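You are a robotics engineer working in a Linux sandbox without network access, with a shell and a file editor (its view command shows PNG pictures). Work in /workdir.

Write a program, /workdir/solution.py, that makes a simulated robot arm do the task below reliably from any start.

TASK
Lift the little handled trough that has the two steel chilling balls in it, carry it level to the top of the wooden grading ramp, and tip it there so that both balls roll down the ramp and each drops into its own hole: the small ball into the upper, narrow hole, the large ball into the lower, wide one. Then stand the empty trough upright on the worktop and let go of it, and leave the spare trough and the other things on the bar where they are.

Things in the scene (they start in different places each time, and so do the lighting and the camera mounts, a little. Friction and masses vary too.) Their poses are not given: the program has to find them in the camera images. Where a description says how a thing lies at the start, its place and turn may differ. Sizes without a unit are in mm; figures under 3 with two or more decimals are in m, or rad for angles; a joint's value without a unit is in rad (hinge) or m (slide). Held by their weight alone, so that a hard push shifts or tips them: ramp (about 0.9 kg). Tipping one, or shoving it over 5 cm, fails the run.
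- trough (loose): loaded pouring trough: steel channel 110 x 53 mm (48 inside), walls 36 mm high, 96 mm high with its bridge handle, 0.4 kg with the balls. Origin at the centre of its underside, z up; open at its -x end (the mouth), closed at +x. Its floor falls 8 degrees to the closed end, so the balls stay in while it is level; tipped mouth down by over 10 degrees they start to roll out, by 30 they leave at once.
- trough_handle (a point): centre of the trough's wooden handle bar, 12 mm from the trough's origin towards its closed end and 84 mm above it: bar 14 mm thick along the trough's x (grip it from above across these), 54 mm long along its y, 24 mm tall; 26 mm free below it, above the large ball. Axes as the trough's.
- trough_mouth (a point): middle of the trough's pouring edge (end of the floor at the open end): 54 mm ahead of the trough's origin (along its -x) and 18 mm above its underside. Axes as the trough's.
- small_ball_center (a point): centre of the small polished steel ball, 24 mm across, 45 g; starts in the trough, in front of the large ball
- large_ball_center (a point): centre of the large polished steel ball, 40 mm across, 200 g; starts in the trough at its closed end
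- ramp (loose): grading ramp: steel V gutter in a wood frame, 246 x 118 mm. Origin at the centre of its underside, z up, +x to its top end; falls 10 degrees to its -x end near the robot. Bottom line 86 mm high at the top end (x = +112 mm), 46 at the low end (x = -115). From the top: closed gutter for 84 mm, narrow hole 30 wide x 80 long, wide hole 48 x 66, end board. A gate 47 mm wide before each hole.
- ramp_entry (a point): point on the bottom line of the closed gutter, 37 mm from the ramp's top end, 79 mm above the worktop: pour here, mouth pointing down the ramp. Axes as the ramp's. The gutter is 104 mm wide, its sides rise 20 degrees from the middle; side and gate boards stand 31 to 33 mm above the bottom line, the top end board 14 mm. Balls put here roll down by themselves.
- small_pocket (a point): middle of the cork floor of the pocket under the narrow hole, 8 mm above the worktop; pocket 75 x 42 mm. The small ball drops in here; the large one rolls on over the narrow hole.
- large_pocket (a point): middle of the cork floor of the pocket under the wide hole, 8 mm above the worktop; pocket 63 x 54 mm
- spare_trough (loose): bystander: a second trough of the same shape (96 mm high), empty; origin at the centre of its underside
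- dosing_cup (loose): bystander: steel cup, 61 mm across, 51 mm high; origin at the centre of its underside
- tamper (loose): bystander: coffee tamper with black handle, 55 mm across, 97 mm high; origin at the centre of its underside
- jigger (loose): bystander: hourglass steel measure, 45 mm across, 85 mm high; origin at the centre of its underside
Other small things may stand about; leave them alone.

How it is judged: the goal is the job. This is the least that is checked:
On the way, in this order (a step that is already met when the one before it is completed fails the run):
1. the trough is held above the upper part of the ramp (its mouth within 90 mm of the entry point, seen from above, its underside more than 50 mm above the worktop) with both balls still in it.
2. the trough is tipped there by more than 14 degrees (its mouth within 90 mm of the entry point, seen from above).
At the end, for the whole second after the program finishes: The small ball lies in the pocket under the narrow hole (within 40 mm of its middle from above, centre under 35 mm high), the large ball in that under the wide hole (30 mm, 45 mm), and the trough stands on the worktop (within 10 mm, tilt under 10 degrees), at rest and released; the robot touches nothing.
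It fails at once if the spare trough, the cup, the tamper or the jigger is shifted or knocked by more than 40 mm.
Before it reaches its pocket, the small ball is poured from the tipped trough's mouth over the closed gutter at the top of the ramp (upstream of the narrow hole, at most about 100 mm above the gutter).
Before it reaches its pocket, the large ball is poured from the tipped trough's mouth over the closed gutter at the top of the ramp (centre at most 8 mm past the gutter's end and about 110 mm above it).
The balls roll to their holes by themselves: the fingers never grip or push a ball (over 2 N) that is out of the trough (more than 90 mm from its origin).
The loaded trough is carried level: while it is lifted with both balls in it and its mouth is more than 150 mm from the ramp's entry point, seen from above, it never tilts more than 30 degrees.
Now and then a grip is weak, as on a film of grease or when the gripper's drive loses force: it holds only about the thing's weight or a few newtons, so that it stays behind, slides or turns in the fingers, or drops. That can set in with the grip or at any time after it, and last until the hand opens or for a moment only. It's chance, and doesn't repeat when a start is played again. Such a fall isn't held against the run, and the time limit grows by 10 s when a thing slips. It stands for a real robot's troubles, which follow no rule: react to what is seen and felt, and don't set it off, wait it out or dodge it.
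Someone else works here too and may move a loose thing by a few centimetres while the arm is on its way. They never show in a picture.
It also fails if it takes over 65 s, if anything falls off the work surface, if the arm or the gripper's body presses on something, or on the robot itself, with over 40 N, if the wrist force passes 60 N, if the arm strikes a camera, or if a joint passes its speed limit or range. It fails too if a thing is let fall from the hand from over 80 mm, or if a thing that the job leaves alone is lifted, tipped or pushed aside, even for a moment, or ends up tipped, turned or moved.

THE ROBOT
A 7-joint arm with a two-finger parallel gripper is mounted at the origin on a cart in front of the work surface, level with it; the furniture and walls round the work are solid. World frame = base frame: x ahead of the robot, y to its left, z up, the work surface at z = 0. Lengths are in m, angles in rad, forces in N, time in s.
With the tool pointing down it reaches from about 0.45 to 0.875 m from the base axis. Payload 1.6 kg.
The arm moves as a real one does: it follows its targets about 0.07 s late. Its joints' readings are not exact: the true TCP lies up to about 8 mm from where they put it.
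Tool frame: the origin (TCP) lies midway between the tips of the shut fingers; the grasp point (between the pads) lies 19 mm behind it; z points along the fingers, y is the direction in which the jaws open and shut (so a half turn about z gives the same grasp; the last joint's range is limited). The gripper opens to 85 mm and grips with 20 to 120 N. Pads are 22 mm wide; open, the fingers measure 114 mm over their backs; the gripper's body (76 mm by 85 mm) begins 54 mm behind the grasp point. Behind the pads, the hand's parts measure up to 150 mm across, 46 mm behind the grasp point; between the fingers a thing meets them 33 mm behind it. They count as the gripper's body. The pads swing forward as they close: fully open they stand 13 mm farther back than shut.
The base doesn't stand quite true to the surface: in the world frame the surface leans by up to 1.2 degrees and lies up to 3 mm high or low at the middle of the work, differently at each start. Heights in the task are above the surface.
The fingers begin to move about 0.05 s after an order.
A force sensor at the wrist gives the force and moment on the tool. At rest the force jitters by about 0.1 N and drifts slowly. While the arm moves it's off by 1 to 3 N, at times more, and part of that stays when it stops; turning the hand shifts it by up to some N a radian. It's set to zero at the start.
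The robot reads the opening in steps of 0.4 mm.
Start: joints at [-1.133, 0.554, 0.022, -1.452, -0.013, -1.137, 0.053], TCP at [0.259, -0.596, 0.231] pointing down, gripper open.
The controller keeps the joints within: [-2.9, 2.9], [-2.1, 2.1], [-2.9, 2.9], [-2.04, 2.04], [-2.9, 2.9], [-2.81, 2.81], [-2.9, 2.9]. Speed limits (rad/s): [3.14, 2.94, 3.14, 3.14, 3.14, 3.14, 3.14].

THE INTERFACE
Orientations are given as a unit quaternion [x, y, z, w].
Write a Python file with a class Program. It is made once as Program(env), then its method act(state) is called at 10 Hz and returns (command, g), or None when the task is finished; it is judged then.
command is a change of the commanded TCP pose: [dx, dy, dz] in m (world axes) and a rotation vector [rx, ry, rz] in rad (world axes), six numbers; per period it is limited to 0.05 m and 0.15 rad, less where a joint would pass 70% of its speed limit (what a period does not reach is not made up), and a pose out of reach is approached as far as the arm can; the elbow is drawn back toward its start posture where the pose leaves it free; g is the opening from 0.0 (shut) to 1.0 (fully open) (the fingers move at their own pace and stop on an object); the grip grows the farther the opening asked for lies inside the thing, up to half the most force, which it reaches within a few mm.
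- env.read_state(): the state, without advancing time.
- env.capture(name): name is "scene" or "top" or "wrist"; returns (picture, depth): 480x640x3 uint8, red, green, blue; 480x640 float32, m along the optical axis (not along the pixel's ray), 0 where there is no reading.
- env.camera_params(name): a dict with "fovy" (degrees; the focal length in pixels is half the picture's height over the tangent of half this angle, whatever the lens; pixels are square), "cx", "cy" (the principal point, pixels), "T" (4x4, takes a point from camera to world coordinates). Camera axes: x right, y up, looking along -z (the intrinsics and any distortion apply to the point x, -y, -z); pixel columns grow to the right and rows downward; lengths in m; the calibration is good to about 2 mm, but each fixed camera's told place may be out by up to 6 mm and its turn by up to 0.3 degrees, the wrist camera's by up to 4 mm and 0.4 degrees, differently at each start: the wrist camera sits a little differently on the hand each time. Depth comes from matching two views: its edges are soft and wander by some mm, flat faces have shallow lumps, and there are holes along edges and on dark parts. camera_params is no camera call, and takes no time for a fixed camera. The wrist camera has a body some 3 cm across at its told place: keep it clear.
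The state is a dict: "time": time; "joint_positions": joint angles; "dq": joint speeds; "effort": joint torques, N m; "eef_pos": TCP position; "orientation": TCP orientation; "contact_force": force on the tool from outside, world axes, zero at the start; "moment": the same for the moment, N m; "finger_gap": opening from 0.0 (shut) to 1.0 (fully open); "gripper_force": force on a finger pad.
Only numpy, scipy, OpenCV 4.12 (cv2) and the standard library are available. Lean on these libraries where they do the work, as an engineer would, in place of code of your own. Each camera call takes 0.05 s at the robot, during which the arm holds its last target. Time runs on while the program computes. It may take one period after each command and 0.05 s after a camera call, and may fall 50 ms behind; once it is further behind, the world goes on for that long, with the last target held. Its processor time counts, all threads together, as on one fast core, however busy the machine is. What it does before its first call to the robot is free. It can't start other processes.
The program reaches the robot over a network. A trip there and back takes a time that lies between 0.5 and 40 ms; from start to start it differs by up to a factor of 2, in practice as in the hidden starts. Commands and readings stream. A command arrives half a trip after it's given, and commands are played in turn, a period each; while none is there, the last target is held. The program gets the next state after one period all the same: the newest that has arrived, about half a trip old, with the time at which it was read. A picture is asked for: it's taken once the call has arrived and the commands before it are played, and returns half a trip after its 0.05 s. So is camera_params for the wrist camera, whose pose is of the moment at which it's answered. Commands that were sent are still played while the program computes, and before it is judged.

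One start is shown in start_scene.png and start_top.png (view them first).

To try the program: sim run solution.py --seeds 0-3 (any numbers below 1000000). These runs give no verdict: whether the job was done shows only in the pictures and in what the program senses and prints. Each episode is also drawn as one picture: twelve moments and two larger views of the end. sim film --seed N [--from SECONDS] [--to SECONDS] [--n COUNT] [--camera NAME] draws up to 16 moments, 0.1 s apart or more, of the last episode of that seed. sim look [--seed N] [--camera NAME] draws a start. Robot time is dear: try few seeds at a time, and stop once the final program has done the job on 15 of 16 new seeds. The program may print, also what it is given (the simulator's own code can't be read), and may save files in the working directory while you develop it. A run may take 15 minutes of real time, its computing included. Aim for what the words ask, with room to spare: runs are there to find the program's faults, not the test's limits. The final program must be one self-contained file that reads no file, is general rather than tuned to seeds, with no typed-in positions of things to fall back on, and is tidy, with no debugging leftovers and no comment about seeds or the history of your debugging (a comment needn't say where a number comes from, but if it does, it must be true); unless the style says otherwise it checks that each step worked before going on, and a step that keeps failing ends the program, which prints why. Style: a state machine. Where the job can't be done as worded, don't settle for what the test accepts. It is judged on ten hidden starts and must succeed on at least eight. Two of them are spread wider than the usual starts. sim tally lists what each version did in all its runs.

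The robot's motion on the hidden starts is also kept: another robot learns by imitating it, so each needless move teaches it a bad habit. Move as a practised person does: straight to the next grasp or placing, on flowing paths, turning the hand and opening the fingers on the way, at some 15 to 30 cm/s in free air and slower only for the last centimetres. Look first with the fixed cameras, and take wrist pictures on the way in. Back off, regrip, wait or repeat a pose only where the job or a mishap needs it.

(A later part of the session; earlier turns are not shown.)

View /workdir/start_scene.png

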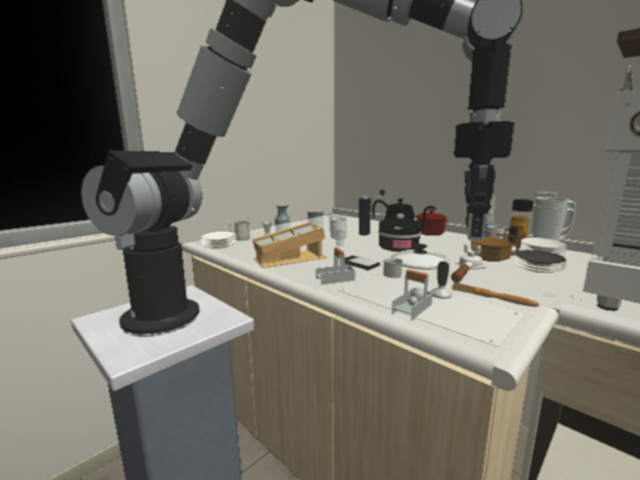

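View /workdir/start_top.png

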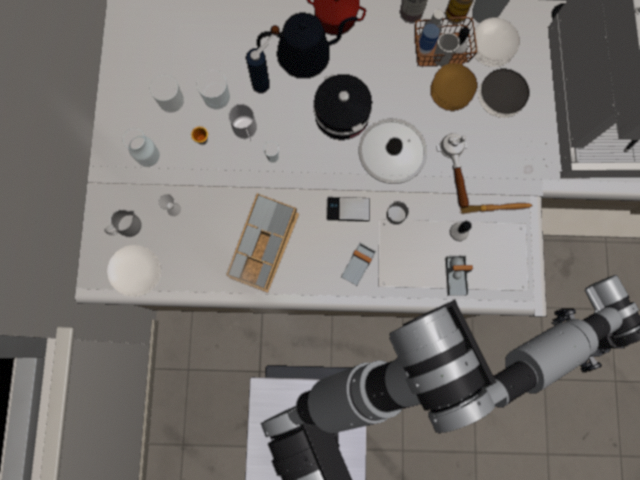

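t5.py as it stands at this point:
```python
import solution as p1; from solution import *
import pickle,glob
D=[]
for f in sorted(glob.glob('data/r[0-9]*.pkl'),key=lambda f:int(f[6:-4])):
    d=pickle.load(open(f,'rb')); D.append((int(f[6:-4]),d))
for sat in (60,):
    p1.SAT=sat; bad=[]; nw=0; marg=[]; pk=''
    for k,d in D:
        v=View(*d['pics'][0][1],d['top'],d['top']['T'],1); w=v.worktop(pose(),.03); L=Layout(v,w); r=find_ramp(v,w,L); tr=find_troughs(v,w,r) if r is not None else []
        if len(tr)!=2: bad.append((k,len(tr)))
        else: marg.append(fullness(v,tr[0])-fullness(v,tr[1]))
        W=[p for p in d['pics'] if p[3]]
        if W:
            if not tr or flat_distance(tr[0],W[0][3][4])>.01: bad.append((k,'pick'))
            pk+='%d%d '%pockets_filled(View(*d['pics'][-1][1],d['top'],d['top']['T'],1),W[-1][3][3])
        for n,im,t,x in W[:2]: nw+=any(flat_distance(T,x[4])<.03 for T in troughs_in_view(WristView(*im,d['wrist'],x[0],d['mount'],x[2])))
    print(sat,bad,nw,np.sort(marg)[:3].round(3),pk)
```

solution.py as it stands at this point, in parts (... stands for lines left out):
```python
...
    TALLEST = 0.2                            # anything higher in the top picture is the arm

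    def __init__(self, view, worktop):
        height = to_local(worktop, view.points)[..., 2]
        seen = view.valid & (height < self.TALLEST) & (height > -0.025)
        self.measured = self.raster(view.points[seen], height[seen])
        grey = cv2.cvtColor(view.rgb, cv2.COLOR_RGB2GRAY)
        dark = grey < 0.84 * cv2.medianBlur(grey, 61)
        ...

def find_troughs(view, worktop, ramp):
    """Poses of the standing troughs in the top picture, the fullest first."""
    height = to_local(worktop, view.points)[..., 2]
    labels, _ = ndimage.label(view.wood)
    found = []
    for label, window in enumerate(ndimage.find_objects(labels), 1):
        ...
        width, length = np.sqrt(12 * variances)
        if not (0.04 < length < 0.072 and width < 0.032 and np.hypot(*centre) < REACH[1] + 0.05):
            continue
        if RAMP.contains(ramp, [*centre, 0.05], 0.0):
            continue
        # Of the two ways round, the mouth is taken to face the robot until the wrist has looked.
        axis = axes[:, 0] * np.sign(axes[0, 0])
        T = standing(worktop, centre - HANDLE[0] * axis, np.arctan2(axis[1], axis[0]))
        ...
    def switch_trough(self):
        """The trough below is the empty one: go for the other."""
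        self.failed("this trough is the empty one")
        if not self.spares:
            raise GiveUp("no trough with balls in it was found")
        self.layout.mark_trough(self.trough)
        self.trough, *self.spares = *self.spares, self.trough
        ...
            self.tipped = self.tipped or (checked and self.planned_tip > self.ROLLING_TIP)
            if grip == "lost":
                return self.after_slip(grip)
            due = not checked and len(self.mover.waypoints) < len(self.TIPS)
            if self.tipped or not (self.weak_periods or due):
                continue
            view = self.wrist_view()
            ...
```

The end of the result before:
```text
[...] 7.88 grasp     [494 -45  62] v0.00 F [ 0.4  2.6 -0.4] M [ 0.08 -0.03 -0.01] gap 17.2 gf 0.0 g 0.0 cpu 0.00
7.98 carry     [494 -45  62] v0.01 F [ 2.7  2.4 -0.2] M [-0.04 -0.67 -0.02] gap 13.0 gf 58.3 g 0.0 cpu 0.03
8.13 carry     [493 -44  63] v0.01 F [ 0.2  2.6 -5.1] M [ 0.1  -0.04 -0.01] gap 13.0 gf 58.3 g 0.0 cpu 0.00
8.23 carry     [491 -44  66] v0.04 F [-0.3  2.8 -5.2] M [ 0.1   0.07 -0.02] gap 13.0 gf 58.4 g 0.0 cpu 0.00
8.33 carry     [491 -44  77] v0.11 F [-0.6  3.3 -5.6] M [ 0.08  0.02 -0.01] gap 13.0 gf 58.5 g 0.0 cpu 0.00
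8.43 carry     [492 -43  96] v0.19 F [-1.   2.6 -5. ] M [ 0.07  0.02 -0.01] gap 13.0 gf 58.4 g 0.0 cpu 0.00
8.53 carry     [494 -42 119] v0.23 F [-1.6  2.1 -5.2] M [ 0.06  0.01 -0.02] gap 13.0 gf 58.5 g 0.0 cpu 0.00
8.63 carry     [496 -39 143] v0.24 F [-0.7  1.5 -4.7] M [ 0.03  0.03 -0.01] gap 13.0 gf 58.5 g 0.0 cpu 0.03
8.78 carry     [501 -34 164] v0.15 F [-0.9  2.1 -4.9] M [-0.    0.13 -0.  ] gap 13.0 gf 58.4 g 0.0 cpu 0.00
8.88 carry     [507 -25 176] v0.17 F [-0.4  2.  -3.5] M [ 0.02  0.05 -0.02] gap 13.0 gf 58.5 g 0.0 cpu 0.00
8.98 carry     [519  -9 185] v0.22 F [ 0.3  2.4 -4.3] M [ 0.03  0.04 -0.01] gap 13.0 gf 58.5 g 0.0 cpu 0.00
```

```bash
cd /workdir; python3 - <<'E'
def cut(s,a,b,new):
    i=s.index(a); j=s.index(b,i) if b else len(s); return s[:i]+new+s[j:]
def rep(s,a,b):
    assert a in s,a; return s.replace(a,b)
s=open('p1.py').read()
s=rep(s,'''    height = to_local(worktop, view.points)[..., 2]
    labels, _ = ndimage.label(view.wood)
''','''    height = np.where(view.valid, to_local(worktop, view.points)[..., 2], 0)
    high = cv2.dilate(height, np.ones((7, 7), np.uint8)) > 0.055
    labels, _ = ndimage.label(view.wood & high & ~RAMP.contains(ramp, view.points, 0.012))
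''')
s=rep(s,'''        if RAMP.contains(ramp, [*centre, 0.05], 0.0):
            continue
''','')
open('p1.py','w').write(s)
s=open('p2.py').read()
s=rep(s,"len(self.mover.waypoints) < len(self.TIPS)\n","len(self.mover.waypoints) <= len(self.TIPS[2:])\n")
s=rep(s,'''        if not self.spares:
            raise GiveUp("no trough''','''        if not self.spares:                  # the arm may have hidden it at the start
            self.spares = [T for T in find_troughs(self.top_view(), self.worktop, self.ramp)
                           if flat_distance(T, self.trough) > 0.05]
        if not self.spares:
            raise GiveUp("no trough''')
open('p2.py','w').write(s)
E
cat p1.py p2.py > solution.py; OPENBLAS_NUM_THREADS=1 python3 t5.py; awk 'length>100' solution.py; python3 -m pyflakes solution.py 2>&1 | head; sed -n 1,440p solution.py
```

```bash
cd /workdir; sed -n '440,$p' solution.py
```

```text
60 [(25, 1)] 54 [0.063 0.067 0.067] 11 11 11 11 11 11 11 11 11 11 11 11 01 11 11 01 11 11 11 11 11 11 11 11 11 11 11 11 
"""Pour two steel balls from a handled trough down a grading ramp, then stand the trough down.

The top camera gives the layout. The wrist camera refines the trough and the ramp on the way
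in, by fitting their known shapes to its depth pictures. `Program` is the state machine.
Lengths are in metres, except in the shape models, which are written in millimetres.
"""
from collections import Counter, deque

import cv2
import numpy as np
from scipy import ndimage
from scipy.spatial import ConvexHull, cKDTree
from scipy.spatial.transform import Rotation

cv2.setNumThreads(1)

PERIOD = 0.1
EXPOSURE = 0.05                              # a picture is this old when it is sent
MAX_OPENING = 0.085
PAD_CENTRE = 0.019                           # grasp point behind the TCP
REACH = (0.45, 0.82)

HANDLE = np.array([0.012, 0.0, 0.084])       # in the trough's frame
MOUTH = np.array([-0.054, 0.0, 0.018])
TROUGH_HEIGHT = 0.096
SMALL_BALL_PLAY = 0.012                      # from the trough's middle to a wall
ENTRY = np.array([0.075, 0.0, 0.079])        # in the ramp's frame
RAMP_HEIGHT = 0.119


# ---------------------------------------------------------------- poses

def pose(position=(0, 0, 0), yaw=0.0, pitch=0.0, roll=0.0):
    T = np.eye(4)
    T[:3, :3] = Rotation.from_euler("ZYX", [yaw, pitch, roll]).as_matrix()
    T[:3, 3] = position
    return T


def apply(T, points):
    return np.asarray(points) @ T[:3, :3].T + T[:3, 3]


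def to_local(T, points):
    return (np.asarray(points) - T[:3, 3]) @ T[:3, :3]


def yaw_of(T):
    return np.arctan2(T[1, 0], T[0, 0])


def tilt_of(T):
    return np.arccos(np.clip(T[2, 2], -1, 1))


def tip_of(trough):
    """How far the mouth points down."""
    return np.arcsin(trough[2, 0])


def wrap(angle):
    return (angle + np.pi) % (2 * np.pi) - np.pi


def tool_pose(state):
    T = pose(state["eef_pos"])
    T[:3, :3] = Rotation.from_quat(state["orientation"]).as_matrix()
    return T


def between(A, B, share):
    T = pose(A[:3, 3] + share * (B[:3, 3] - A[:3, 3]))
    turn = Rotation.from_matrix(B[:3, :3] @ A[:3, :3].T).as_rotvec()
    T[:3, :3] = Rotation.from_rotvec(share * turn).as_matrix() @ A[:3, :3]
    return T


# ---------------------------------------------------------------- shape models

def box(xs, ys, zs, lift=lambda x, y: 0.0):
    """Surface points and normals of a box (mm) whose heights are raised by a linear lift(x, y)."""
    spans, faces = (xs, ys, zs), []
    shear = np.array([lift(xs[1], ys[0]) - lift(xs[0], ys[0]),
                      lift(xs[0], ys[1]) - lift(xs[0], ys[0]), 0.0]) / np.ptp(spans, axis=1)
    for axis in range(3):
        for end, sign in enumerate((-1, 1)):
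            ticks = [np.linspace(a, b, int((b - a) / 2.5) + 2) for a, b in spans]
            ticks[axis] = [spans[axis][end]]
            points = np.stack(np.meshgrid(*ticks), -1).reshape(-1, 3).astype(float)
            points[:, 2] += lift(points[:, 0], points[:, 1])
            normal = sign * (np.eye(3)[axis] - (shear if axis == 2 else 0))
            normal /= np.linalg.norm(normal)
            faces.append(np.c_[points / 1000, np.tile(normal, (len(points), 1))])
    return np.vstack(faces)


class Shape:
    """A rigid thing's surface, and the means to fit it to measured points."""
    VOXEL = 0.003

    def __init__(self, boxes):
        surface = np.vstack(boxes)
        self.points, self.normals = surface[:, :3], surface[:, 3:]
        self.low, self.high = self.points.min(0), self.points.max(0)
        self.corner = self.low - 0.02
        empty = np.ones(((self.high + 0.02 - self.corner) / self.VOXEL).astype(int) + 1, bool)
        empty[tuple(np.rint((self.points - self.corner) / self.VOXEL).astype(int).T)] = False
        distance = ndimage.distance_transform_edt(empty) * self.VOXEL
        self.closeness = np.exp(-0.5 * (distance / 0.005) ** 2).astype(np.float32)

    def contains(self, T, points, margin):
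        local = to_local(T, points)
        return np.all((local > self.low - margin) & (local < self.high + margin), axis=-1)

    def search(self, T, points, radius, turns):
        """The shift along the worktop and turn, near T, that puts most points on the surface."""
        local = to_local(T, thin(points, 250))
        steps = np.arange(-radius, radius + 1e-6, 0.006)
        shifts = np.stack(np.meshgrid(steps, steps, [0.0]), -1).reshape(-1, 1, 3)
        best, best_score = T, 0.0
        for turn in turns:
            cells = (to_local(pose(yaw=turn), local) - shifts - self.corner) / self.VOXEL
            scores = ndimage.map_coordinates(self.closeness, cells.T, order=0).sum(0)
            if scores.max() > best_score:
                best_score = scores.max()
                best = T @ pose(yaw=turn) @ pose(shifts[scores.argmax(), 0])
        return best

    def refine(self, T, points, eye, gates, free):
        """Point-to-plane ICP over the `free` ones of (x, y, z, rx, ry, rz), in the thing's axes."""
        facing = np.einsum("ij,ij->i", self.normals, to_local(T, eye) - self.points) > 0
        surface, normals = self.points[facing], self.normals[facing]
        tree = cKDTree(surface, balanced_tree=False)
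        points = thin(points, 1200)
        damping = np.diag(np.array([0.5, 0.5, 0.5, 0.0005, 0.0005, 0.0005])[free])
        for gate in gates:
            local = to_local(T, points)
            distance, nearest = tree.query(local, distance_upper_bound=gate)
            near = np.isfinite(distance)
            local, normal = local[near], normals[nearest[near]]
            offset = surface[nearest[near]] - local
            # A point past a face's edge is drawn to that edge, not to the face's plane.
            beyond = np.linalg.norm(np.cross(offset, normal), axis=1) > 0.0018
            normal[beyond] = offset[beyond] / distance[near][beyond, None]
            error = np.einsum("ij,ij->i", offset, normal)
            jacobian = np.c_[normal, np.cross(local, normal)][:, free]
            weighted = jacobian.T / (1 + (3 * error / gate) ** 2)
            step = np.zeros(6)
            step[free] = -np.linalg.solve(weighted @ jacobian + damping, weighted @ error)
            T = T @ pose(step[:3], *step[:2:-1])
        return T

    def agreement(self, T, points):
        """How many points lie on the surface, and their share of those within the outline."""
        inside = to_local(T, points[self.contains(T, points, 0.006)])
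        cells = (inside - self.corner) / self.VOXEL
        hits = int((ndimage.map_coordinates(self.closeness, cells.T, order=0) > 0.8).sum())
        return hits, hits / max(len(inside), 1)


def thin(points, count):
    return points[::len(points) // count + 1]


def trough_floor(x, y=0.0):
    return 18 - (x + 54) * np.tan(np.radians(8))


def ramp_line(x, y=0.0):
    return 86 + (x - 112) * np.tan(np.radians(10))


def ramp_gutter(x, y):
    return ramp_line(x) + np.abs(y) * np.tan(np.radians(20))


def mirrored(xs, ys, *rest):
    return [box(xs, ys, *rest), box(xs, (-ys[1], -ys[0]), *rest)]


TROUGH = Shape([
    box((-54, 52), (-24, 24), (-2, 0), trough_floor),
    *mirrored((-55, 55), (24, 26.5), (0, 36)),              # walls
    box((52.5, 55), (-24, 24), (0, 36)),                    # closed end
    *mirrored((5, 19), (24, 26.5), (36, 72)),               # posts
    box((5, 19), (-27, 27), (72, 96)),                      # handle
])
RAMP = Shape([
    *mirrored((28, 112), (0, 52), (-2, 0), ramp_gutter),    # closed gutter
    *mirrored((-50, 28), (15, 52), (-2, 0), ramp_gutter),   # beside the narrow hole
    *mirrored((-115, -50), (24, 52), (-2, 0), ramp_gutter),  # beside the wide hole
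    *mirrored((-117, 116), (52, 57), (-10, 32), ramp_line),  # side boards
    *mirrored((25, 30), (23.5, 52), (8, 31), ramp_line),    # gates
    *mirrored((-54, -49), (23.5, 52), (8, 31), ramp_line),
    box((112, 117), (-52, 52), (70, 100)),                  # top end board
    box((-121, -115), (-52, 52), (8, 76)),                  # low end board
    box((-50, -45), (-24, 24), (8, 52)),                    # wall between the pockets
])
UPRIGHT = [0, 1, 2, 5]
ANY_POSE = [0, 1, 2, 3, 4, 5]
COARSE, FINE = [0.012] * 4, [0.005] * 4      # how far a fit looks for the surface, per round


# ---------------------------------------------------------------- pictures

def brownness(rgb):
    """Saturation (0 to 255) of the brown pixels, once the light's tint is taken out."""
    sample = rgb[::4, ::4].reshape(-1, 3)
    white = np.median(sample[sample.sum(1) >= np.median(sample.sum(1))], axis=0)
    balanced = cv2.transform(rgb, np.diag(160 / np.maximum(white, 1)))
    hue, saturation, value = cv2.split(cv2.cvtColor(balanced, cv2.COLOR_RGB2HSV))
    return saturation * ((hue >= 2) & (hue <= 27) & (value >= 25))


class View:
    """One picture as points in the world; `good` leaves out holes and smeared edges."""

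    def __init__(self, picture, depth, params, T, stride):
        self.T, self.eye, self.params, self.stride = T, T[:3, 3], params, stride
        self.focal = depth.shape[0] / 2 / np.tan(np.radians(params["fovy"]) / 2)
        rows, cols = np.ogrid[:depth.shape[0]:stride, :depth.shape[1]:stride]
        depth = cv2.medianBlur(depth, 3)[::stride, ::stride]
        right, up = np.broadcast_arrays(cols - params["cx"], params["cy"] - rows)
        self.rays = np.dstack([right, up, np.full(depth.shape, -self.focal)]) @ T[:3, :3].T
        self.points = self.eye + self.rays * (depth / self.focal)[..., None]
        self.valid = depth > 0
        spread = cv2.morphologyEx(depth, cv2.MORPH_GRADIENT, np.ones((3, 3), np.uint8))
        self.good = self.valid & (spread < 10 * stride * depth / self.focal)
        self.rgb = np.ascontiguousarray(picture[::stride, ::stride])
        self.brown = brownness(self.rgb)
        self.wood = self.brown > 60

    def pixel(self, points):
        """Row and column of world points."""
        x, y, z = to_local(self.T, points).T
        return np.array([self.params["cy"] + self.focal * y / z,
                         self.params["cx"] - self.focal * x / z]) / self.stride

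    def index(self, points):
        return tuple(np.clip(np.rint(along), 0, size - 1).astype(int)
                     for along, size in zip(self.pixel(points), self.valid.shape))

    def worktop(self, guess, band):
        """The worktop's frame (z = 0 on it) from the points near the guessed one, or None."""
        points = self.points[self.good]
        points = points[(np.abs(to_local(guess, points)[:, 2]) < band)
                        & (np.hypot(points[:, 0], points[:, 1]) < REACH[1] + 0.1)
                        & (points[:, 0] > REACH[0] - 0.1)]
        if len(points) < 1500:
            return None
        points = thin(points, 4000)
        terms, kept = np.c_[points[:, :2], np.ones(len(points))], np.ones(len(points), bool)
        for _ in range(5):
            plane = np.linalg.lstsq(terms[kept], points[kept, 2], rcond=None)[0]
            error = np.abs(terms @ plane - points[:, 2])
            kept = error < 3 * np.median(error)
        return pose((0, 0, plane[2]), 0, -np.arctan(plane[0]), np.arctan(plane[1]))


class WristView(View):
    """A wrist picture, with the hand masked out and the worktop as it shows in this picture."""

    def __init__(self, picture, depth, params, tool, mount, worktop):
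        super().__init__(picture, depth, params, tool @ mount, stride=3)
        self.tool = tool
        self.clear = self.wood | (to_local(tool, self.points)[..., 2] > 0.004)
        surface = self.worktop(worktop, 0.02)
        self.surface = worktop if surface is None else surface


def standing(worktop, xy, yaw):
    """The pose of a thing that stands on the worktop at the world's (x, y)."""
    normal = worktop[:3, 2]
    z = worktop[2, 3] - normal[:2] @ np.asarray(xy) / normal[2]
    T = worktop @ pose(yaw=yaw)
    T[:3, 3] = [*xy, z]
    return T


class Layout:
    """A map of how high things stand on the worktop, and of where it is bare."""
    CELL = 0.005
    CORNER = np.array([0.2, -0.85])
    SIZE = (160, 340)
    HALF_WIDTH = 0.03                        # of the discs that cover a trough
    TALLEST = 0.2                            # anything higher in the top picture is the arm

    def __init__(self, view, worktop):
        height = to_local(worktop, view.points)[..., 2]
        seen = view.valid & (height < self.TALLEST) & (height > -0.025)
        self.measured = self.raster(view.points[seen], height[seen])
        grey = cv2.cvtColor(view.rgb, cv2.COLOR_RGB2GRAY)
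        dark = grey < 0.84 * cv2.medianBlur(grey, 61)
        thing = seen & (dark | (cv2.blur(height, (3, 3)) > 0.022))
        # Thin steel things read too low from afar, so each is taken to be as high as a trough.
        self.heights = self.raster(view.points[thing], np.maximum(height[thing], TROUGH_HEIGHT))
        covered = self.raster(view.points[seen], np.ones(seen.sum()))
        self.surface = cv2.morphologyEx(covered, cv2.MORPH_CLOSE, np.ones((3, 3), np.uint8)) > 0
        self.centres = self.CORNER + self.CELL * np.dstack(np.indices(self.SIZE))

    def cells(self, points):
        index = np.rint((points[..., :2] - self.CORNER) / self.CELL).astype(int)
        return tuple(np.moveaxis(np.clip(index, 0, np.subtract(self.SIZE, 1)), -1, 0))

    def raster(self, points, values):
        grid = np.zeros(self.SIZE, np.float32)
        np.maximum.at(grid, self.cells(points), values.astype(np.float32))
        return grid

    def footprint(self, shape, T, margin):
        local = (self.centres - T[:2, 3]) @ pose(yaw=yaw_of(T))[:2, :2]
        return np.all((local > shape.low[:2] - margin) & (local < shape.high[:2] + margin), -1)

    def mark_trough(self, T):
        self.heights[self.footprint(TROUGH, T, 0.003)] = TROUGH_HEIGHT

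    def clear_trough(self, T):
        cells = self.footprint(TROUGH, T, 0.016)
        self.heights[cells], self.surface[cells] = 0, True

    def mark_ramp(self, T):
        self.heights[self.footprint(RAMP, T, 0.008)] = RAMP_HEIGHT

    def add(self, view, trough):
        """Enter what a wrist picture shows standing about, other than the given trough."""
        points = view.points[view.good & view.clear]
        height = to_local(view.surface, points)[:, 2]
        thing = (height > 0.009) & (height < self.TALLEST) & ~TROUGH.contains(trough, points, 0.015)
        np.maximum(self.heights, self.raster(points[thing], height[thing]), out=self.heights)

    def under(self, grid, xy, yaw):
        """The grid's values at three points along a trough's length."""
        axis = np.stack([np.cos(yaw), np.sin(yaw)], -1)
        return np.array([grid[self.cells(xy + x * axis)] for x in (-0.04, 0, 0.04)])

    def clearance(self, xy, yaw):
        """The bare space round a trough that stands at xy."""
        bare = (self.surface & (self.heights == 0)).astype(np.uint8)
        room = cv2.distanceTransform(bare, cv2.DIST_L2, 5) * self.CELL
        return self.under(room, xy, yaw).min(0) - self.HALF_WIDTH

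    def overpass(self, xy, yaw):
        """The height of what is under, or close beside, a trough carried over xy."""
        size = 2 * round((self.HALF_WIDTH + 0.04) / self.CELL) + 1
        grown = cv2.dilate(self.heights, cv2.getStructuringElement(cv2.MORPH_ELLIPSE, (size, size)))
        return self.under(grown, xy, yaw).max(0)


def find_ramp(view, worktop, layout):
    """The ramp's pose from the top picture, or None."""
    heights = cv2.medianBlur(np.minimum(layout.measured, 0.14), 3)
    half = 30
    grid = layout.CELL * (np.dstack(np.indices((2 * half + 1,) * 2)) - half)
    padded = cv2.copyMakeBorder(heights, half, half, half, half, cv2.BORDER_CONSTANT)
    wood = view.points[view.wood & view.valid]
    wooden = cv2.blur(layout.raster(wood, np.ones(len(wood))), (21, 21)) > 0.05
    best_score, best = 0.6, None
    for yaw in np.radians(np.arange(-90, 91, 10)):
        x, y = np.moveaxis(grid @ pose(yaw=yaw)[:2, :2], -1, 0) * 1000
        hole = (x < 28) & (np.abs(y) < np.where(x < -50, 24, 15))
        template = np.where((np.abs(x) < 119) & (np.abs(y) < 57) & ~hole, ramp_gutter(x, y), 0)
        scores = wooden * cv2.matchTemplate(padded, template.astype(np.float32) / 1000,
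                                            cv2.TM_CCOEFF_NORMED)
        if scores.max() > best_score:
            best_score = scores.max()
            best = standing(worktop, layout.centres.reshape(-1, 2)[scores.argmax()], yaw)
    if best is None:
        return None
    return RAMP.refine(best, view.points[view.good & RAMP.contains(best, view.points, 0.02)],
                       view.eye, [0.02] * 4 + COARSE, UPRIGHT)


def find_troughs(view, worktop, ramp):
    """Poses of the standing troughs in the top picture, the fullest first."""
    height = np.where(view.valid, to_local(worktop, view.points)[..., 2], 0)
    high = cv2.dilate(height, np.ones((7, 7), np.uint8)) > 0.055
    labels, _ = ndimage.label(view.wood & high & ~RAMP.contains(ramp, view.points, 0.012))
    found = []
    for label, window in enumerate(ndimage.find_objects(labels), 1):
        blob = labels[window] == label
        heights = height[window][blob & view.valid[window]]
        if not 40 < blob.sum() < 250 or len(heights) < 10:
            continue
        if not 0.055 < np.percentile(heights, 80) < 0.125:
            continue
        eye, rays = to_local(worktop, view.eye), view.rays[window][blob] @ worktop[:3, :3]
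        bar = apply(worktop, eye + rays * ((HANDLE[2] + 0.003 - eye[2]) / rays[:, 2:]))[:, :2]
        centre = bar.mean(0)
        variances, axes = np.linalg.eigh(np.cov(bar.T))
        width, length = np.sqrt(12 * variances)
        if not (0.04 < length < 0.072 and width < 0.032 and np.hypot(*centre) < REACH[1] + 0.05):
            continue
        # Of the two ways round, the mouth is taken to face the robot until the wrist has looked.
        axis = axes[:, 0] * np.sign(axes[0, 0])
        T = standing(worktop, centre - HANDLE[0] * axis, np.arctan2(axis[1], axis[0]))
        found.append(T)
    return sorted(found, key=lambda T: -fullness(view, T))


def fullness(view, trough):
    """Evidence from afar of balls: the small one's shading and the large one's height."""
    def patch(xs, z):
        points = np.stack(np.meshgrid(np.arange(*xs, 2), np.arange(-14, 15, 2), [z]), -1)
        pixels = view.index(apply(trough, points.reshape(-1, 3) / 1000))
        clear = view.valid[pixels] & ~ndimage.binary_dilation(view.wood)[pixels]
        return pixels[0][clear], pixels[1][clear]

    grey = view.rgb[patch((-18, 4), 20)].mean(-1)
    heights = to_local(trough, view.points[patch((28, 48), 42)])[:, 2]
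    return ((grey.std() / grey.mean() if len(grey) else 0.0)
            + (np.median(heights) if len(heights) else 0.0))


def above_bed(trough, points):
    """Each point's height over the trough's floor; zero for those not between its walls."""
    x, y, z = to_local(trough, points).T
    inside = (np.abs(y) < 0.02) & (np.abs(x) < 0.05) & (z < 0.062)
    return np.where(inside, z - trough_floor(1000 * x) / 1000, 0.0)


def holds_balls(view, trough):
    """Whether the wrist camera sees a square centimetre or more of ball in the trough."""
    points = view.points[view.good & view.clear]
    height = above_bed(trough, points)
    area = (np.linalg.norm(points - view.eye, axis=1) * view.stride / view.focal) ** 2
    return area[(height > 0.016) & (height < 0.046)].sum() > 1e-4


def stands(surface, trough):
    on_surface = np.linalg.inv(surface) @ trough
    return tilt_of(on_surface) < np.radians(6) and abs(on_surface[2, 3]) < 0.007


def fit_trough(view, T, gates):
    """The trough's pose near T, and the number and share of the points that agree with it."""
    nearby = view.points[view.good & view.clear]
    nearby = nearby[TROUGH.contains(T, nearby, 0.03)
                    & (to_local(view.surface, nearby)[:, 2] > 0.005)]
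    for _ in range(6):
        # Balls are left out of the fit, so the points are chosen anew until the pose holds still.
```

```text
        # Balls are left out of the fit, so the points are chosen anew until the pose holds still.
        points = nearby[TROUGH.contains(T, nearby, gates[0]) & (above_bed(T, nearby) < gates[0])]
        before, T = T, TROUGH.refine(T, points, view.eye, gates, ANY_POSE)
        if np.abs(apply(T, [MOUTH, HANDLE]) - apply(before, [MOUTH, HANDLE])).max() < 0.001:
            break
    return T, *TROUGH.agreement(T, nearby[above_bed(T, nearby) < 0.005])


def troughs_in_view(view):
    """Poses of the roughly upright troughs whose whole handle the wrist camera sees."""
    height = to_local(view.surface, view.points)[..., 2]
    labels, _ = ndimage.label(view.wood & view.good & (height > 0.06))
    found = []
    for label in np.flatnonzero(np.bincount(labels.ravel())[1:] > 60) + 1:
        top = np.percentile(height[labels == label], 90)
        level = abs(top - TROUGH_HEIGHT) < 0.004
        face = view.points[(labels == label) & (height > top - (0.008 if level else 0.02))]
        centre, (width, length), angle = cv2.minAreaRect(1000 * face[:, :2].astype(np.float32))
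        if width > length:
            width, length, angle = length, width, angle + 90
        if not (45 < length < 64 and 9 < width < 26):
            continue
        fits = []
        for yaw in np.radians([angle, angle + 180]):
            T = standing(view.surface, np.divide(centre, 1000), yaw)
            T = T @ pose((-HANDLE[0], 0, top - TROUGH_HEIGHT))
            fits.append(fit_trough(view, T, FINE if level else COARSE + FINE))
        T, hits, share = max(fits, key=lambda fit: fit[1])
        if share > 0.75 and hits > 1.5 * len(face):
            if stands(view.surface, T):
                handle = apply(T, HANDLE)
                T = standing(view.surface, handle[:2], yaw_of(T))
                T[:3, 3] = handle - T[:3, :3] @ HANDLE
            found.append(T)
    return found


def handle_between_pads(view):
    x, y, z = to_local(view.tool, view.points[view.wood & view.valid]).T
    return ((np.abs(x) < 0.04) & (np.abs(y) < 0.02) & (z < -0.003)).sum() > 30


def trough_in_hand(view, guess):
    """The pose of a trough that is at the guess, or has slid or swung from it; or None."""
    swings = [pose(HANDLE) @ pose(roll=roll) @ pose(-HANDLE) for roll in (0.3, -0.3)]
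    for change in [pose(), pose((0, 0, -0.012)), pose((0, 0, -0.024)), *swings]:
        T, hits, share = fit_trough(view, guess @ change, COARSE + FINE)
        if hits > 1200 and share > 0.92:
            return T
    return None


def ramp_in_view(view, guess, held):
    """The ramp's pose within a few centimetres of the guess, or None."""
    points = view.points[view.good & view.clear]
    points = points[(to_local(view.surface, points)[:, 2] > 0.03)
                    & RAMP.contains(guess, points, 0.06) & ~TROUGH.contains(held, points, 0.01)]
    if len(points) < 600:
        return None
    T = standing(view.surface, guess[:2, 3], yaw_of(guess))
    T = RAMP.search(T, points, 0.066, np.radians(np.arange(-18, 19, 6)))
    T = RAMP.refine(T, points[RAMP.contains(T, points, 0.012)], view.eye, COARSE + FINE, UPRIGHT)
    hits, share = RAMP.agreement(T, points)
    # Both slopes of the gutter have to be in the picture to fix it sideways.
    across = to_local(T, points[RAMP.contains(T, points, 0.0)])[:, 1]
    both_sides = min((across > 0.01).sum(), (across < -0.01).sum()) > 150
    return T if hits > 600 and share > 0.8 and both_sides else None


def pockets_filled(view, ramp):
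    """Whether the top picture shows a ball covering cork in the narrow and in the wide hole."""
    points = view.points[view.good & RAMP.contains(ramp, view.points, 0.02)]
    ramp = RAMP.refine(ramp, points, view.eye, [0.02] * 4 + COARSE, UPRIGHT)

    def cork_widths(xs, z):
        x, y = np.meshgrid(np.arange(*xs), np.arange(-36, 37), indexing="ij")
        samples = np.dstack([x, y, np.full(x.shape, z)]).reshape(-1, 3) / 1000
        brown = ndimage.map_coordinates(view.brown, view.pixel(apply(ramp, samples)), order=1)
        cork = brown.reshape(x.shape) > max(60, 0.7 * np.percentile(brown, 90))
        return ndimage.uniform_filter1d(cork.sum(1).astype(float), 5)

    narrow, wide = cork_widths((-44, 20), 55), cork_widths((-106, -56), 45)
    return (np.median(narrow) > 15 and narrow.min() < min(np.median(narrow), 30) - 6,
            wide.max() > 20 and wide.min() < 24)


# ---------------------------------------------------------------- motion

# The hand pointing down with its jaws along x, as it holds a trough that is not turned.
HAND_DOWN = np.array([[0, -1, 0, 0], [-1, 0, 0, 0], [0, 0, -1, 0], [0, 0, 0, 1.0]])
TRAVEL, CARRY, DESCEND = 0.28, 0.24, 0.16                    # m/s
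CLOSE_IN, CREEP = 0.12, 0.04
TURN, TIP = 1.0, 0.22                                        # rad/s


def wrist_angle(tool):
    """Roughly the last joint's angle for a tool pose."""
    return wrap(np.arctan2(tool[1, 3], tool[0, 3]) + np.pi / 2 - yaw_of(tool @ HAND_DOWN))


class Mover:
    """Leads the TCP through waypoints. A moving average rounds the corners and eases the speed."""
    SMOOTHING = np.array([1, 2, 3, 2, 1]) / 9

    def __init__(self, tool):
        self.sent = tool
        self.trail = deque([tool[:3, 3]] * 6, 6)
        self.halt(tool)

    def halt(self, tool):
        self.lead = self.coordinates(tool)
        self.recent = deque([self.lead] * len(self.SMOOTHING), len(self.SMOOTHING))
        self.waypoints = deque()

    @staticmethod
    def coordinates(tool):
        """Position and Euler angles, the yaw on the branch that the last joint can reach."""
        _, pitch, roll = Rotation.from_matrix((tool @ HAND_DOWN)[:3, :3]).as_euler("ZYX")
        yaw = np.arctan2(tool[1, 3], tool[0, 3]) + np.pi / 2 - wrist_angle(tool)
        return np.array([*tool[:3, 3], yaw, pitch, roll])

    @property
    def lead_pose(self):
        return pose(self.lead[:3], *self.lead[3:]) @ HAND_DOWN

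    @property
    def arrived(self):
        return not self.waypoints and np.ptp(self.recent, axis=0).max() < 1e-9

    def follow(self, waypoints):
        """Replace the path ahead by a list of (tool pose, speed, turning rate)."""
        self.waypoints = deque((self.coordinates(T), speed, rate) for T, speed, rate in waypoints)

    def make_up(self, position):
        """Where the arm has left the commanded trail, part of a command was cut: send it again."""
        trail = np.array(self.trail)
        line = np.linspace(trail[:-1], trail[1:], 15).reshape(-1, 3)
        miss = position - line[np.linalg.norm(line - position, axis=1).argmin()]
        if np.linalg.norm(miss) > 0.006:
            self.sent = pose(miss) @ self.sent
            self.trail.extend(trail + miss)

    def step(self):
        time_left = PERIOD
        while self.waypoints and time_left > 0:
            goal, speed, rate = self.waypoints[0]
            way = goal - self.lead
            duration = max(np.linalg.norm(way[:3]) / speed, np.linalg.norm(way[3:]) / rate)
            if duration <= time_left:
                self.lead = self.waypoints.popleft()[0]
            else:
                self.lead = self.lead + way * time_left / duration
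            time_left -= duration
        self.recent.append(self.lead)
        smooth = self.SMOOTHING @ np.array(self.recent)
        target = pose(smooth[:3], *smooth[3:]) @ HAND_DOWN
        turn = Rotation.from_matrix(target[:3, :3] @ self.sent[:3, :3].T).as_rotvec()
        command = np.r_[target[:3, 3] - self.sent[:3, 3], turn]
        self.sent = target
        self.trail.append(target[:3, 3])
        return command


def raised(T, height):
    return pose((0, 0, height)) @ T


def flat_distance(A, B):
    return np.linalg.norm(A[:2, 3] - B[:2, 3])


def pouring_pose(ramp, tip):
    """The trough tipped over the closed gutter, its mouth coming down as its heel rises.

    A small ball that lands on the gutter's side swings across it, and the large one can then
    sweep it past its hole. So the trough is banked a little, which lines the balls up along one
    wall, and held so that the small ball's track lies over the gutter's bottom line.
    """
    degrees = np.degrees(tip)
    height = np.interp(degrees, [0, 3, 6, 14], [0.08, 0.068, 0.056, 0.048])
    bank = np.radians(np.interp(degrees, [0, 3], [0, 3.5]))
    mouth = apply(ramp, ENTRY + [0.023, -SMALL_BALL_PLAY, height])
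    return pose(mouth, yaw_of(ramp), -tip, -bank) @ pose(-MOUTH)


def route(layout, worktop, start, goal):
    """Trough poses on the straight way from start to goal, as low as what stands there allows."""
    length = flat_distance(start, goal)
    if length < 0.015:
        return [goal]
    shares = np.linspace(0, 1, int(length / 0.01) + 2)
    xy = start[:2, 3] + shares[:, None] * (goal - start)[:2, 3]
    yaws = yaw_of(start) + shares * wrap(yaw_of(goal) - yaw_of(start))
    ground = np.array([standing(worktop, point, 0)[2, 3] for point in xy[[0, -1]]])
    heights = np.interp(shares, [0, 1], ground) + layout.overpass(xy, yaws) + 0.022
    heights[[0, -1]] = np.maximum(heights[[0, -1]], [start[2, 3], goal[2, 3]])
    outline = np.vstack([np.c_[shares, heights], [[0, -1], [1, -1]]])
    corners = sorted(i for i in ConvexHull(outline).vertices if i < len(shares))
    poses = [between(start, goal, shares[i]) for i in corners]
    return [raised(T, heights[i] - T[2, 3]) for T, i in zip(poses, corners)] + [goal]


# ---------------------------------------------------------------- the state machine

class GiveUp(Exception):
    """The job can't be carried on; the message says why."""


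class Program:
    """Each state is a generator that yields once a period and returns the next state.

    The job:    survey > approach > grasp > carry > pour > put_down > release > locate > report
    Weak grip:  carry or pour > put_down > regrip > grasp
    Lost grip:  any state > locate > approach
    """
    HOVER = 0.065                            # TCP above its grasp: the fingertips clear the handle
    READY_OPENING = 0.62
    FIRM_GRIP = 25.0                         # N on a pad
    TIPS = np.radians([0, 3, 6, 10, 14, 22])
    ROLLING_TIP = np.radians(11)
    STEEP_TIP = np.radians(32)
    TIME_LIMIT = 63.0

    def __init__(self, env):
        self.env = env
        self.now = self.mover = None
        self.wrist_params = self.mount = None
        self.worktop = self.layout = self.ramp = None
        self.trough = None                   # where it stands, or last stood, or is expected
        self.home = None                     # where it last stood on the worktop
        self.spares = []
        self.sighted = False                 # the wrist camera has confirmed self.trough
        self.in_hand = self.as_gripped = None    # the trough in the tool's frame
        self.loaded, self.tipped = True, False
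        self.opening = 1.0
        self.weak_periods = 0
        self.last_look = 0.0
        self.failures = Counter()
        self.running = self.survey()

    def act(self, state):
        self.now = state
        if self.mover is None:
            self.mover = Mover(self.tool)
        if np.linalg.norm(state["contact_force"]) < 15:
            self.mover.make_up(state["eef_pos"])
        try:
            if state["time"] > self.TIME_LIMIT:
                raise GiveUp("out of time")
            while self.running is not None:
                try:
                    next(self.running)
                    return self.mover.step(), self.opening
                except StopIteration as end:
                    self.running = end.value() if end.value else None
        except GiveUp as reason:
            self.running = None
            print(f"Stopped: {reason}.")
        return None

    def failed(self, what):
        self.failures[what] += 1
        if self.failures[what] > 3:
            raise GiveUp(f"{what}, {self.failures[what]} times")
        print(f"{self.now['time']:.1f} s: {what}")

    # -- sensing

    @property
    def tool(self):
        return tool_pose(self.now)

    @property
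    def gap(self):
        return self.now["finger_gap"] * MAX_OPENING

    @property
    def upward_force(self):
        return self.now["contact_force"][2]

    @property
    def since_look(self):
        return self.now["time"] - self.last_look

    def top_view(self):
        params = self.env.camera_params("top")
        return View(*self.env.capture("top"), params, params["T"], stride=1)

    def wrist_view(self):
        before = self.env.read_state()
        picture, depth = self.env.capture("wrist")
        after = self.env.read_state()
        self.last_look = after["time"]
        share = 1 - EXPOSURE / max(after["time"] - before["time"], EXPOSURE)
        tool = between(tool_pose(before), tool_pose(after), share)
        return WristView(picture, depth, self.wrist_params, tool, self.mount, self.worktop)

    def feel_grip(self):
        """What the fingers say this period: "lost", "weak" or "firm"."""
        weak = self.now["gripper_force"] < self.FIRM_GRIP or self.gap > 0.02
        self.weak_periods = self.weak_periods + 1 if weak else 0
        return "lost" if self.gap < 0.007 else "weak" if weak else "firm"

    def see_grip(self, view):
        """Measure the trough's seat in the hand: "lost", "weak" if it has shifted, or "firm"."""
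        if not handle_between_pads(view):
            return "lost"
        trough = trough_in_hand(view, view.tool @ self.in_hand)
        if trough is None:
            return "weak"
        self.in_hand = np.linalg.inv(view.tool) @ trough
        self.layout.add(view, trough)
        slide = np.linalg.norm(apply(self.in_hand, HANDLE) - apply(self.as_gripped, HANDLE))
        swing = tilt_of(np.linalg.inv(self.as_gripped) @ self.in_hand)
        return "firm" if slide < 0.008 and swing < 0.12 and self.weak_periods < 2 else "weak"

    def pick_out(self, view, within):
        """Take the trough nearest to the expected place, one with balls first, from a picture."""
        near = [T for T in troughs_in_view(view) if flat_distance(T, self.trough) < within
                and (holds_balls(view, T) or all(flat_distance(T, S) > 0.05 for S in self.spares))]
        if near:
            self.trough = min(near, key=lambda T: (not holds_balls(view, T),
                                                   flat_distance(T, self.trough)))
            self.worktop, self.sighted = view.surface, True
            self.layout.add(view, self.trough)
        return bool(near)

    def update_ramp(self, view):
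        ramp = ramp_in_view(view, self.ramp, view.tool @ self.in_hand)
        if ramp is not None:
            self.ramp, self.worktop = ramp, view.surface
            self.layout.mark_ramp(ramp)
        return ramp is not None

    # -- planning

    @property
    def planned_tip(self):
        return tip_of(self.mover.lead_pose @ self.in_hand)

    def holding(self, trough):
        """The tool pose that puts the held trough at the given pose."""
        return trough @ np.linalg.inv(self.in_hand)
< truncated lines 344-360 >
... lead[:3, 3])[:2])
        path = []
        if aside > 0.012 or not self.sighted:
            if lead[2, 3] < hover[2, 3] - 0.025:
                path.append((raised(lead, hover[2, 3] - lead[2, 3]), CLOSE_IN, TURN))
            if aside > 0.08:
                glide = between(hover, lead, 0.04 / aside)
                path.append((raised(glide, hover[2, 3] + 0.045 - glide[2, 3]), TRAVEL, TURN))
            path.append((hover, DESCEND, TURN))
        elif lead[2, 3] > grasp[2, 3] + 0.045:
            path.append((grasp @ pose((0, 0, -0.04)), DESCEND, TURN))
        if self.sighted:
            path.append((grasp, CLOSE_IN, TURN))
        self.mover.follow(path)

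    def way_to(self, goal, via=None):
        """Waypoints that take the held trough to the goal, over whatever stands between."""
        start = self.mover.lead_pose @ self.in_hand if via is None else via
        poses = route(self.layout, self.worktop, start, goal)
        return [(self.holding(T), CARRY, TURN) for T in ([] if via is None else [via]) + poses]

    def way_through(self, tips):
        return [(self.holding(pouring_pose(self.ramp, tip)), CLOSE_IN, TIP) for tip in tips]

    def free_spot(self):
        """The nearest bare place for the held trough, or else where it came from."""
        held = self.mover.lead_pose @ self.in_hand
        xy = self.layout.centres[::2, ::2].reshape(-1, 2)
        room = self.layout.clearance(xy, np.full(len(xy), yaw_of(held)))
        radius = np.linalg.norm(xy, axis=1)
        usable = (room > 0.025) & (radius > REACH[0] + 0.03) & (radius < REACH[1] - 0.05)
        cost = np.linalg.norm(xy - held[:2, 3], axis=1) - 2 * np.minimum(room, 0.05)
        if not self.loaded:
            # For good: beside the ramp, where the arm won't hide the pockets from the top camera.
            arm_to_ramp = np.abs(xy @ [self.ramp[1, 3], -self.ramp[0, 3]]) / radius
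            usable &= (xy[:, 0] < self.ramp[0, 3] + 0.06) & (arm_to_ramp > 0.19)
            cost += 0.3 * np.linalg.norm(xy - self.home[:2, 3], axis=1)
        if not usable.any() or flat_distance(held, self.home) < 0.04:
            return self.home
        return standing(self.worktop, xy[usable][cost[usable].argmin()], yaw_of(held))

    def head_for_spot(self, via=None):
        above, held = raised(self.trough, 0.012), self.mover.lead_pose @ self.in_hand
        landing = flat_distance(held, above) < 0.005 and held[2, 3] < above[2, 3]
        self.mover.follow(([] if landing else self.way_to(above, via))
                          + [(self.holding(self.trough), CREEP, TURN)])

    # -- pieces of states

    def settle(self):
        """Run out the path, and let the arm catch up with it."""
        while not self.mover.arrived:
            yield
        for _ in range(4):
            if np.linalg.norm(self.now["eef_pos"] - self.mover.sent[:3, 3]) < 0.002:
                break
            yield

    def open_fingers(self, gap):
        self.opening = self.READY_OPENING
        for _ in range(12):
            yield
            if self.gap > gap:
                return
        raise GiveUp("the fingers do not open")

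    def after_slip(self, grip):
        """The state to go on with: set a slipping trough down, or look for a lost one."""
        if grip == "weak":
            self.failed("the grip is slipping")
            return self.put_down
        self.failed("the trough slipped out of the fingers")
        held = self.tool @ self.in_hand
        self.trough = standing(self.worktop, held[:2, 3], yaw_of(held))
        sinking = max(0.0, self.tool[2, 3] - self.mover.sent[2, 3])
        self.mover.halt(raised(self.mover.sent, sinking))
        return self.locate

    # -- states

    def survey(self):
        """Find the ramp and the troughs with the top camera."""
        self.wrist_params = self.env.camera_params("wrist")
        self.mount = np.linalg.inv(self.tool) @ self.wrist_params["T"]
        troughs = []
        while True:
            view = self.top_view()
            self.worktop = view.worktop(pose(), 0.03)
            if self.worktop is not None:
                self.layout = Layout(view, self.worktop)
                self.ramp = find_ramp(view, self.worktop, self.layout)
            if self.ramp is not None:
                troughs = find_troughs(view, self.worktop, self.ramp)
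            if troughs:
                break
            self.failed("the ramp or the trough was not found in the top picture")
            yield
        self.trough, *self.spares = troughs
        self.layout.mark_ramp(self.ramp)
        self.layout.clear_trough(self.trough)
        for spare in self.spares:
            self.layout.mark_trough(spare)
        return self.approach

    def approach(self):
        """Move down round the handle, correcting from wrist pictures on the way."""
        self.head_for_grasp()
        free_force = self.upward_force
        while not self.mover.arrived:
            yield
            grasp = self.grasp_pose()
            above = self.tool[2, 3] - grasp[2, 3]
            if above > 0.04:
                free_force = self.upward_force
            elif self.upward_force > free_force + 8:
                self.mover.halt(self.tool)
                self.failed("the fingers met something on the way down")
                return self.locate
            if above > 0.04 and flat_distance(self.tool, grasp) < 0.075 and self.since_look > 0.25:
                view = self.wrist_view()
                if not self.pick_out(view, within=0.08):
                    continue
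                if self.loaded and not holds_balls(view, self.trough):
                    return self.switch_trough
                self.head_for_grasp()
                if flat_distance(self.tool, self.grasp_pose()) < 0.02:
                    self.opening = self.READY_OPENING
        if not self.sighted:
            self.failed("the trough is not where it was seen")
            return self.locate
        yield from self.settle()
        return self.grasp

    def switch_trough(self):
        """The trough below is the empty one: go for the other."""
        self.failed("this trough is the empty one")
        if not self.spares:                  # the arm may have hidden it at the start
            self.spares = [T for T in find_troughs(self.top_view(), self.worktop, self.ramp)
                           if flat_distance(T, self.trough) > 0.05]
        if not self.spares:
            raise GiveUp("no trough with balls in it was found")
        self.layout.mark_trough(self.trough)
        self.trough, *self.spares = *self.spares, self.trough
        self.sighted = False
        self.mover.follow([])
        yield
        return self.approach

    def grasp(self):
        """Close on the handle, and check by feel and by sight that it sits between the pads."""
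        self.opening = 0.0
        for _ in range(10):
            yield
            if self.gap < 0.007 or self.now["gripper_force"] > self.FIRM_GRIP:
                break
        view = self.wrist_view()
        trough = trough_in_hand(view, self.trough)
        if trough is None or self.gap < 0.007:
            self.failed("the fingers missed the handle")
            return self.locate
        self.in_hand = self.as_gripped = np.linalg.inv(view.tool) @ trough
        off_centre = np.linalg.norm(apply(self.in_hand, HANDLE) - [0, 0, -PAD_CENTRE])
        if off_centre > 0.012 or self.gap > 0.02 or self.now["gripper_force"] < self.FIRM_GRIP:
            self.failed("the handle is not held firmly")
            return self.regrip
        if stands(view.surface, trough):
            self.home = standing(view.surface, trough[:2, 3], yaw_of(trough))
            self.layout.clear_trough(trough)
            self.layout.mark_ramp(self.ramp)
        elif self.home is None:
            self.home = trough
        self.weak_periods = 0
        return self.carry if self.loaded else self.put_down

    def carry(self):
        """Lift the trough and carry it level to the ramp, finding the ramp again on the way."""
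        lifted = raised(self.mover.lead_pose @ self.in_hand, 0.05)
        self.mover.follow(self.way_to(pouring_pose(self.ramp, 0), via=lifted))
        look_after = 0.55
        while True:
            yield
            if self.feel_grip() == "lost":
                return self.after_slip("lost")
            near = flat_distance(self.tool, self.holding(pouring_pose(self.ramp, 0))) < 0.11
            if not self.weak_periods and self.since_look < (0.25 if near else look_after):
                continue
            view, look_after = self.wrist_view(), 0.95
            grip = self.see_grip(view)
            if grip != "firm":
                return self.after_slip(grip)
            if not holds_balls(view, view.tool @ self.in_hand):
                self.failed("the balls are no longer in the trough")
                self.loaded = False
                return self.put_down
            if near:
                yield
                if self.update_ramp(view):
                    return self.pour
                if self.mover.arrived:
                    self.failed("the ramp is not where it was seen")
                    self.mover.follow([(raised(self.mover.lead_pose, 0.03), CLOSE_IN, TURN)])

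    def pour(self):
        """Come in over the gutter, look once more, and tip about the mouth until it is empty."""
        self.mover.follow(self.way_to(pouring_pose(self.ramp, 0)) + self.way_through(self.TIPS))
        checked = self.tipped = False
        while not self.mover.arrived:
            yield
            grip = self.feel_grip()
            # Once the balls roll there is no calling them back, however weak the grip.
            self.tipped = self.tipped or (checked and self.planned_tip > self.ROLLING_TIP)
            if grip == "lost":
                return self.after_slip(grip)
            due = not checked and len(self.mover.waypoints) <= len(self.TIPS[2:])
            if self.tipped or not (self.weak_periods or due):
                continue
            view = self.wrist_view()
            grip = self.see_grip(view)
            if grip != "firm":
                return self.after_slip(grip)
            if due:
                yield
                entry = apply(self.ramp, ENTRY)
                self.update_ramp(view)
                if np.linalg.norm(apply(self.ramp, ENTRY) - entry) > 0.008:
                    self.failed("the ramp has been moved")
                    return self.pour
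                self.mover.follow(self.way_through(self.TIPS[self.TIPS > self.planned_tip]))
                checked = True
        while True:
            view = self.wrist_view()
            if self.see_grip(view) == "lost":
                return self.after_slip("lost")
            if not holds_balls(view, view.tool @ self.in_hand):
                self.loaded = False
                return self.put_down
            self.failed("a ball is still in the tipped trough")
            self.mover.follow(self.way_through([self.STEEP_TIP]))
            yield from self.settle()

    def put_down(self):
        """Level the trough on the way to a bare spot, and lower it onto the worktop."""
        held, via = self.mover.lead_pose @ self.in_hand, None
        if tilt_of(held) > np.radians(6):
            via = raised(between(held, pose(held[:3, 3], yaw_of(held)), 0.5), 0.015)
        self.trough = self.free_spot()
        self.head_for_spot(via)
        checked, forces = False, deque([self.upward_force], 6)
        while not self.mover.arrived:
            yield
            if self.feel_grip() == "lost":
                return self.after_slip("lost")
            goal = self.holding(self.trough)
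            above = self.tool[2, 3] - goal[2, 3]
            over_spot = flat_distance(self.tool, goal) < 0.03
            if over_spot and self.upward_force > np.median(forces) + (4 if above < 0.035 else 8):
                self.mover.halt(self.tool)
                break
            forces.append(self.upward_force)
            due = over_spot and not checked and above > 0.04
            if due or (self.weak_periods and self.since_look > 0.25):
                view = self.wrist_view()
                if self.see_grip(view) == "lost":
                    return self.after_slip("lost")
                if due:
                    self.worktop, checked = view.surface, True
                    if self.layout.clearance(self.trough[:2, 3], yaw_of(self.trough)) < 0.005:
                        self.trough = self.free_spot()
                    self.trough = standing(self.worktop, self.trough[:2, 3], yaw_of(self.trough))
                if self.mover.waypoints:
                    self.head_for_spot()
        yield from self.settle()
        return self.regrip if self.loaded else self.release

    def regrip(self):
        """Open round the standing trough's handle and centre the fingers on it again."""
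        yield from self.open_fingers(0.04)
        trough = trough_in_hand(self.wrist_view(), self.tool @ self.in_hand)
        if trough is None:
            return self.locate
        self.trough = trough
        self.mover.follow([(self.grasp_pose(), CLOSE_IN, TURN)])
        yield from self.settle()
        return self.grasp

    def release(self):
        """Let go and draw back upwards."""
        yield from self.open_fingers(0.022)
        self.mover.follow([(raised(self.mover.lead_pose, 0.09), CARRY, TURN)])
        return self.locate

    def locate(self):
        """With an empty hand, find the trough near where it was left, from higher up if need be."""
        self.opening, self.sighted = max(self.opening, self.READY_OPENING), False
        lead = self.mover.lead_pose
        low = self.grasp_pose()[2, 3] + self.HOVER - lead[2, 3]
        if low > 0 and not self.mover.waypoints:
            self.mover.follow([(raised(lead, low), CLOSE_IN, TURN)])
        for higher in (0.15, 0.24, None):
            yield from self.settle()
            view = self.wrist_view()
            if self.pick_out(view, within=0.2):
                break
            if higher is None:
                raise GiveUp("the trough is not to be seen upright; it may have fallen over")
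            self.opening = 1.0
            self.mover.follow([(raised(self.grasp_pose(), higher), CARRY, TURN)])
        self.loaded = holds_balls(view, self.trough)
        if self.loaded or not stands(view.surface, self.trough):
            return self.approach
        self.report()
        return None

    def report(self):
        """The trough stands empty and free: say what became of the balls."""
        if not self.tipped:
            raise GiveUp("the balls left the trough before it was tipped over the ramp")
        small, large = pockets_filled(self.top_view(), self.ramp)
        print("Poured; the trough stands empty. From above, a ball "
              f"{'shows' if small else 'does not show'} in the narrow hole and "
              f"{'shows' if large else 'does not show'} in the wide one.")
```

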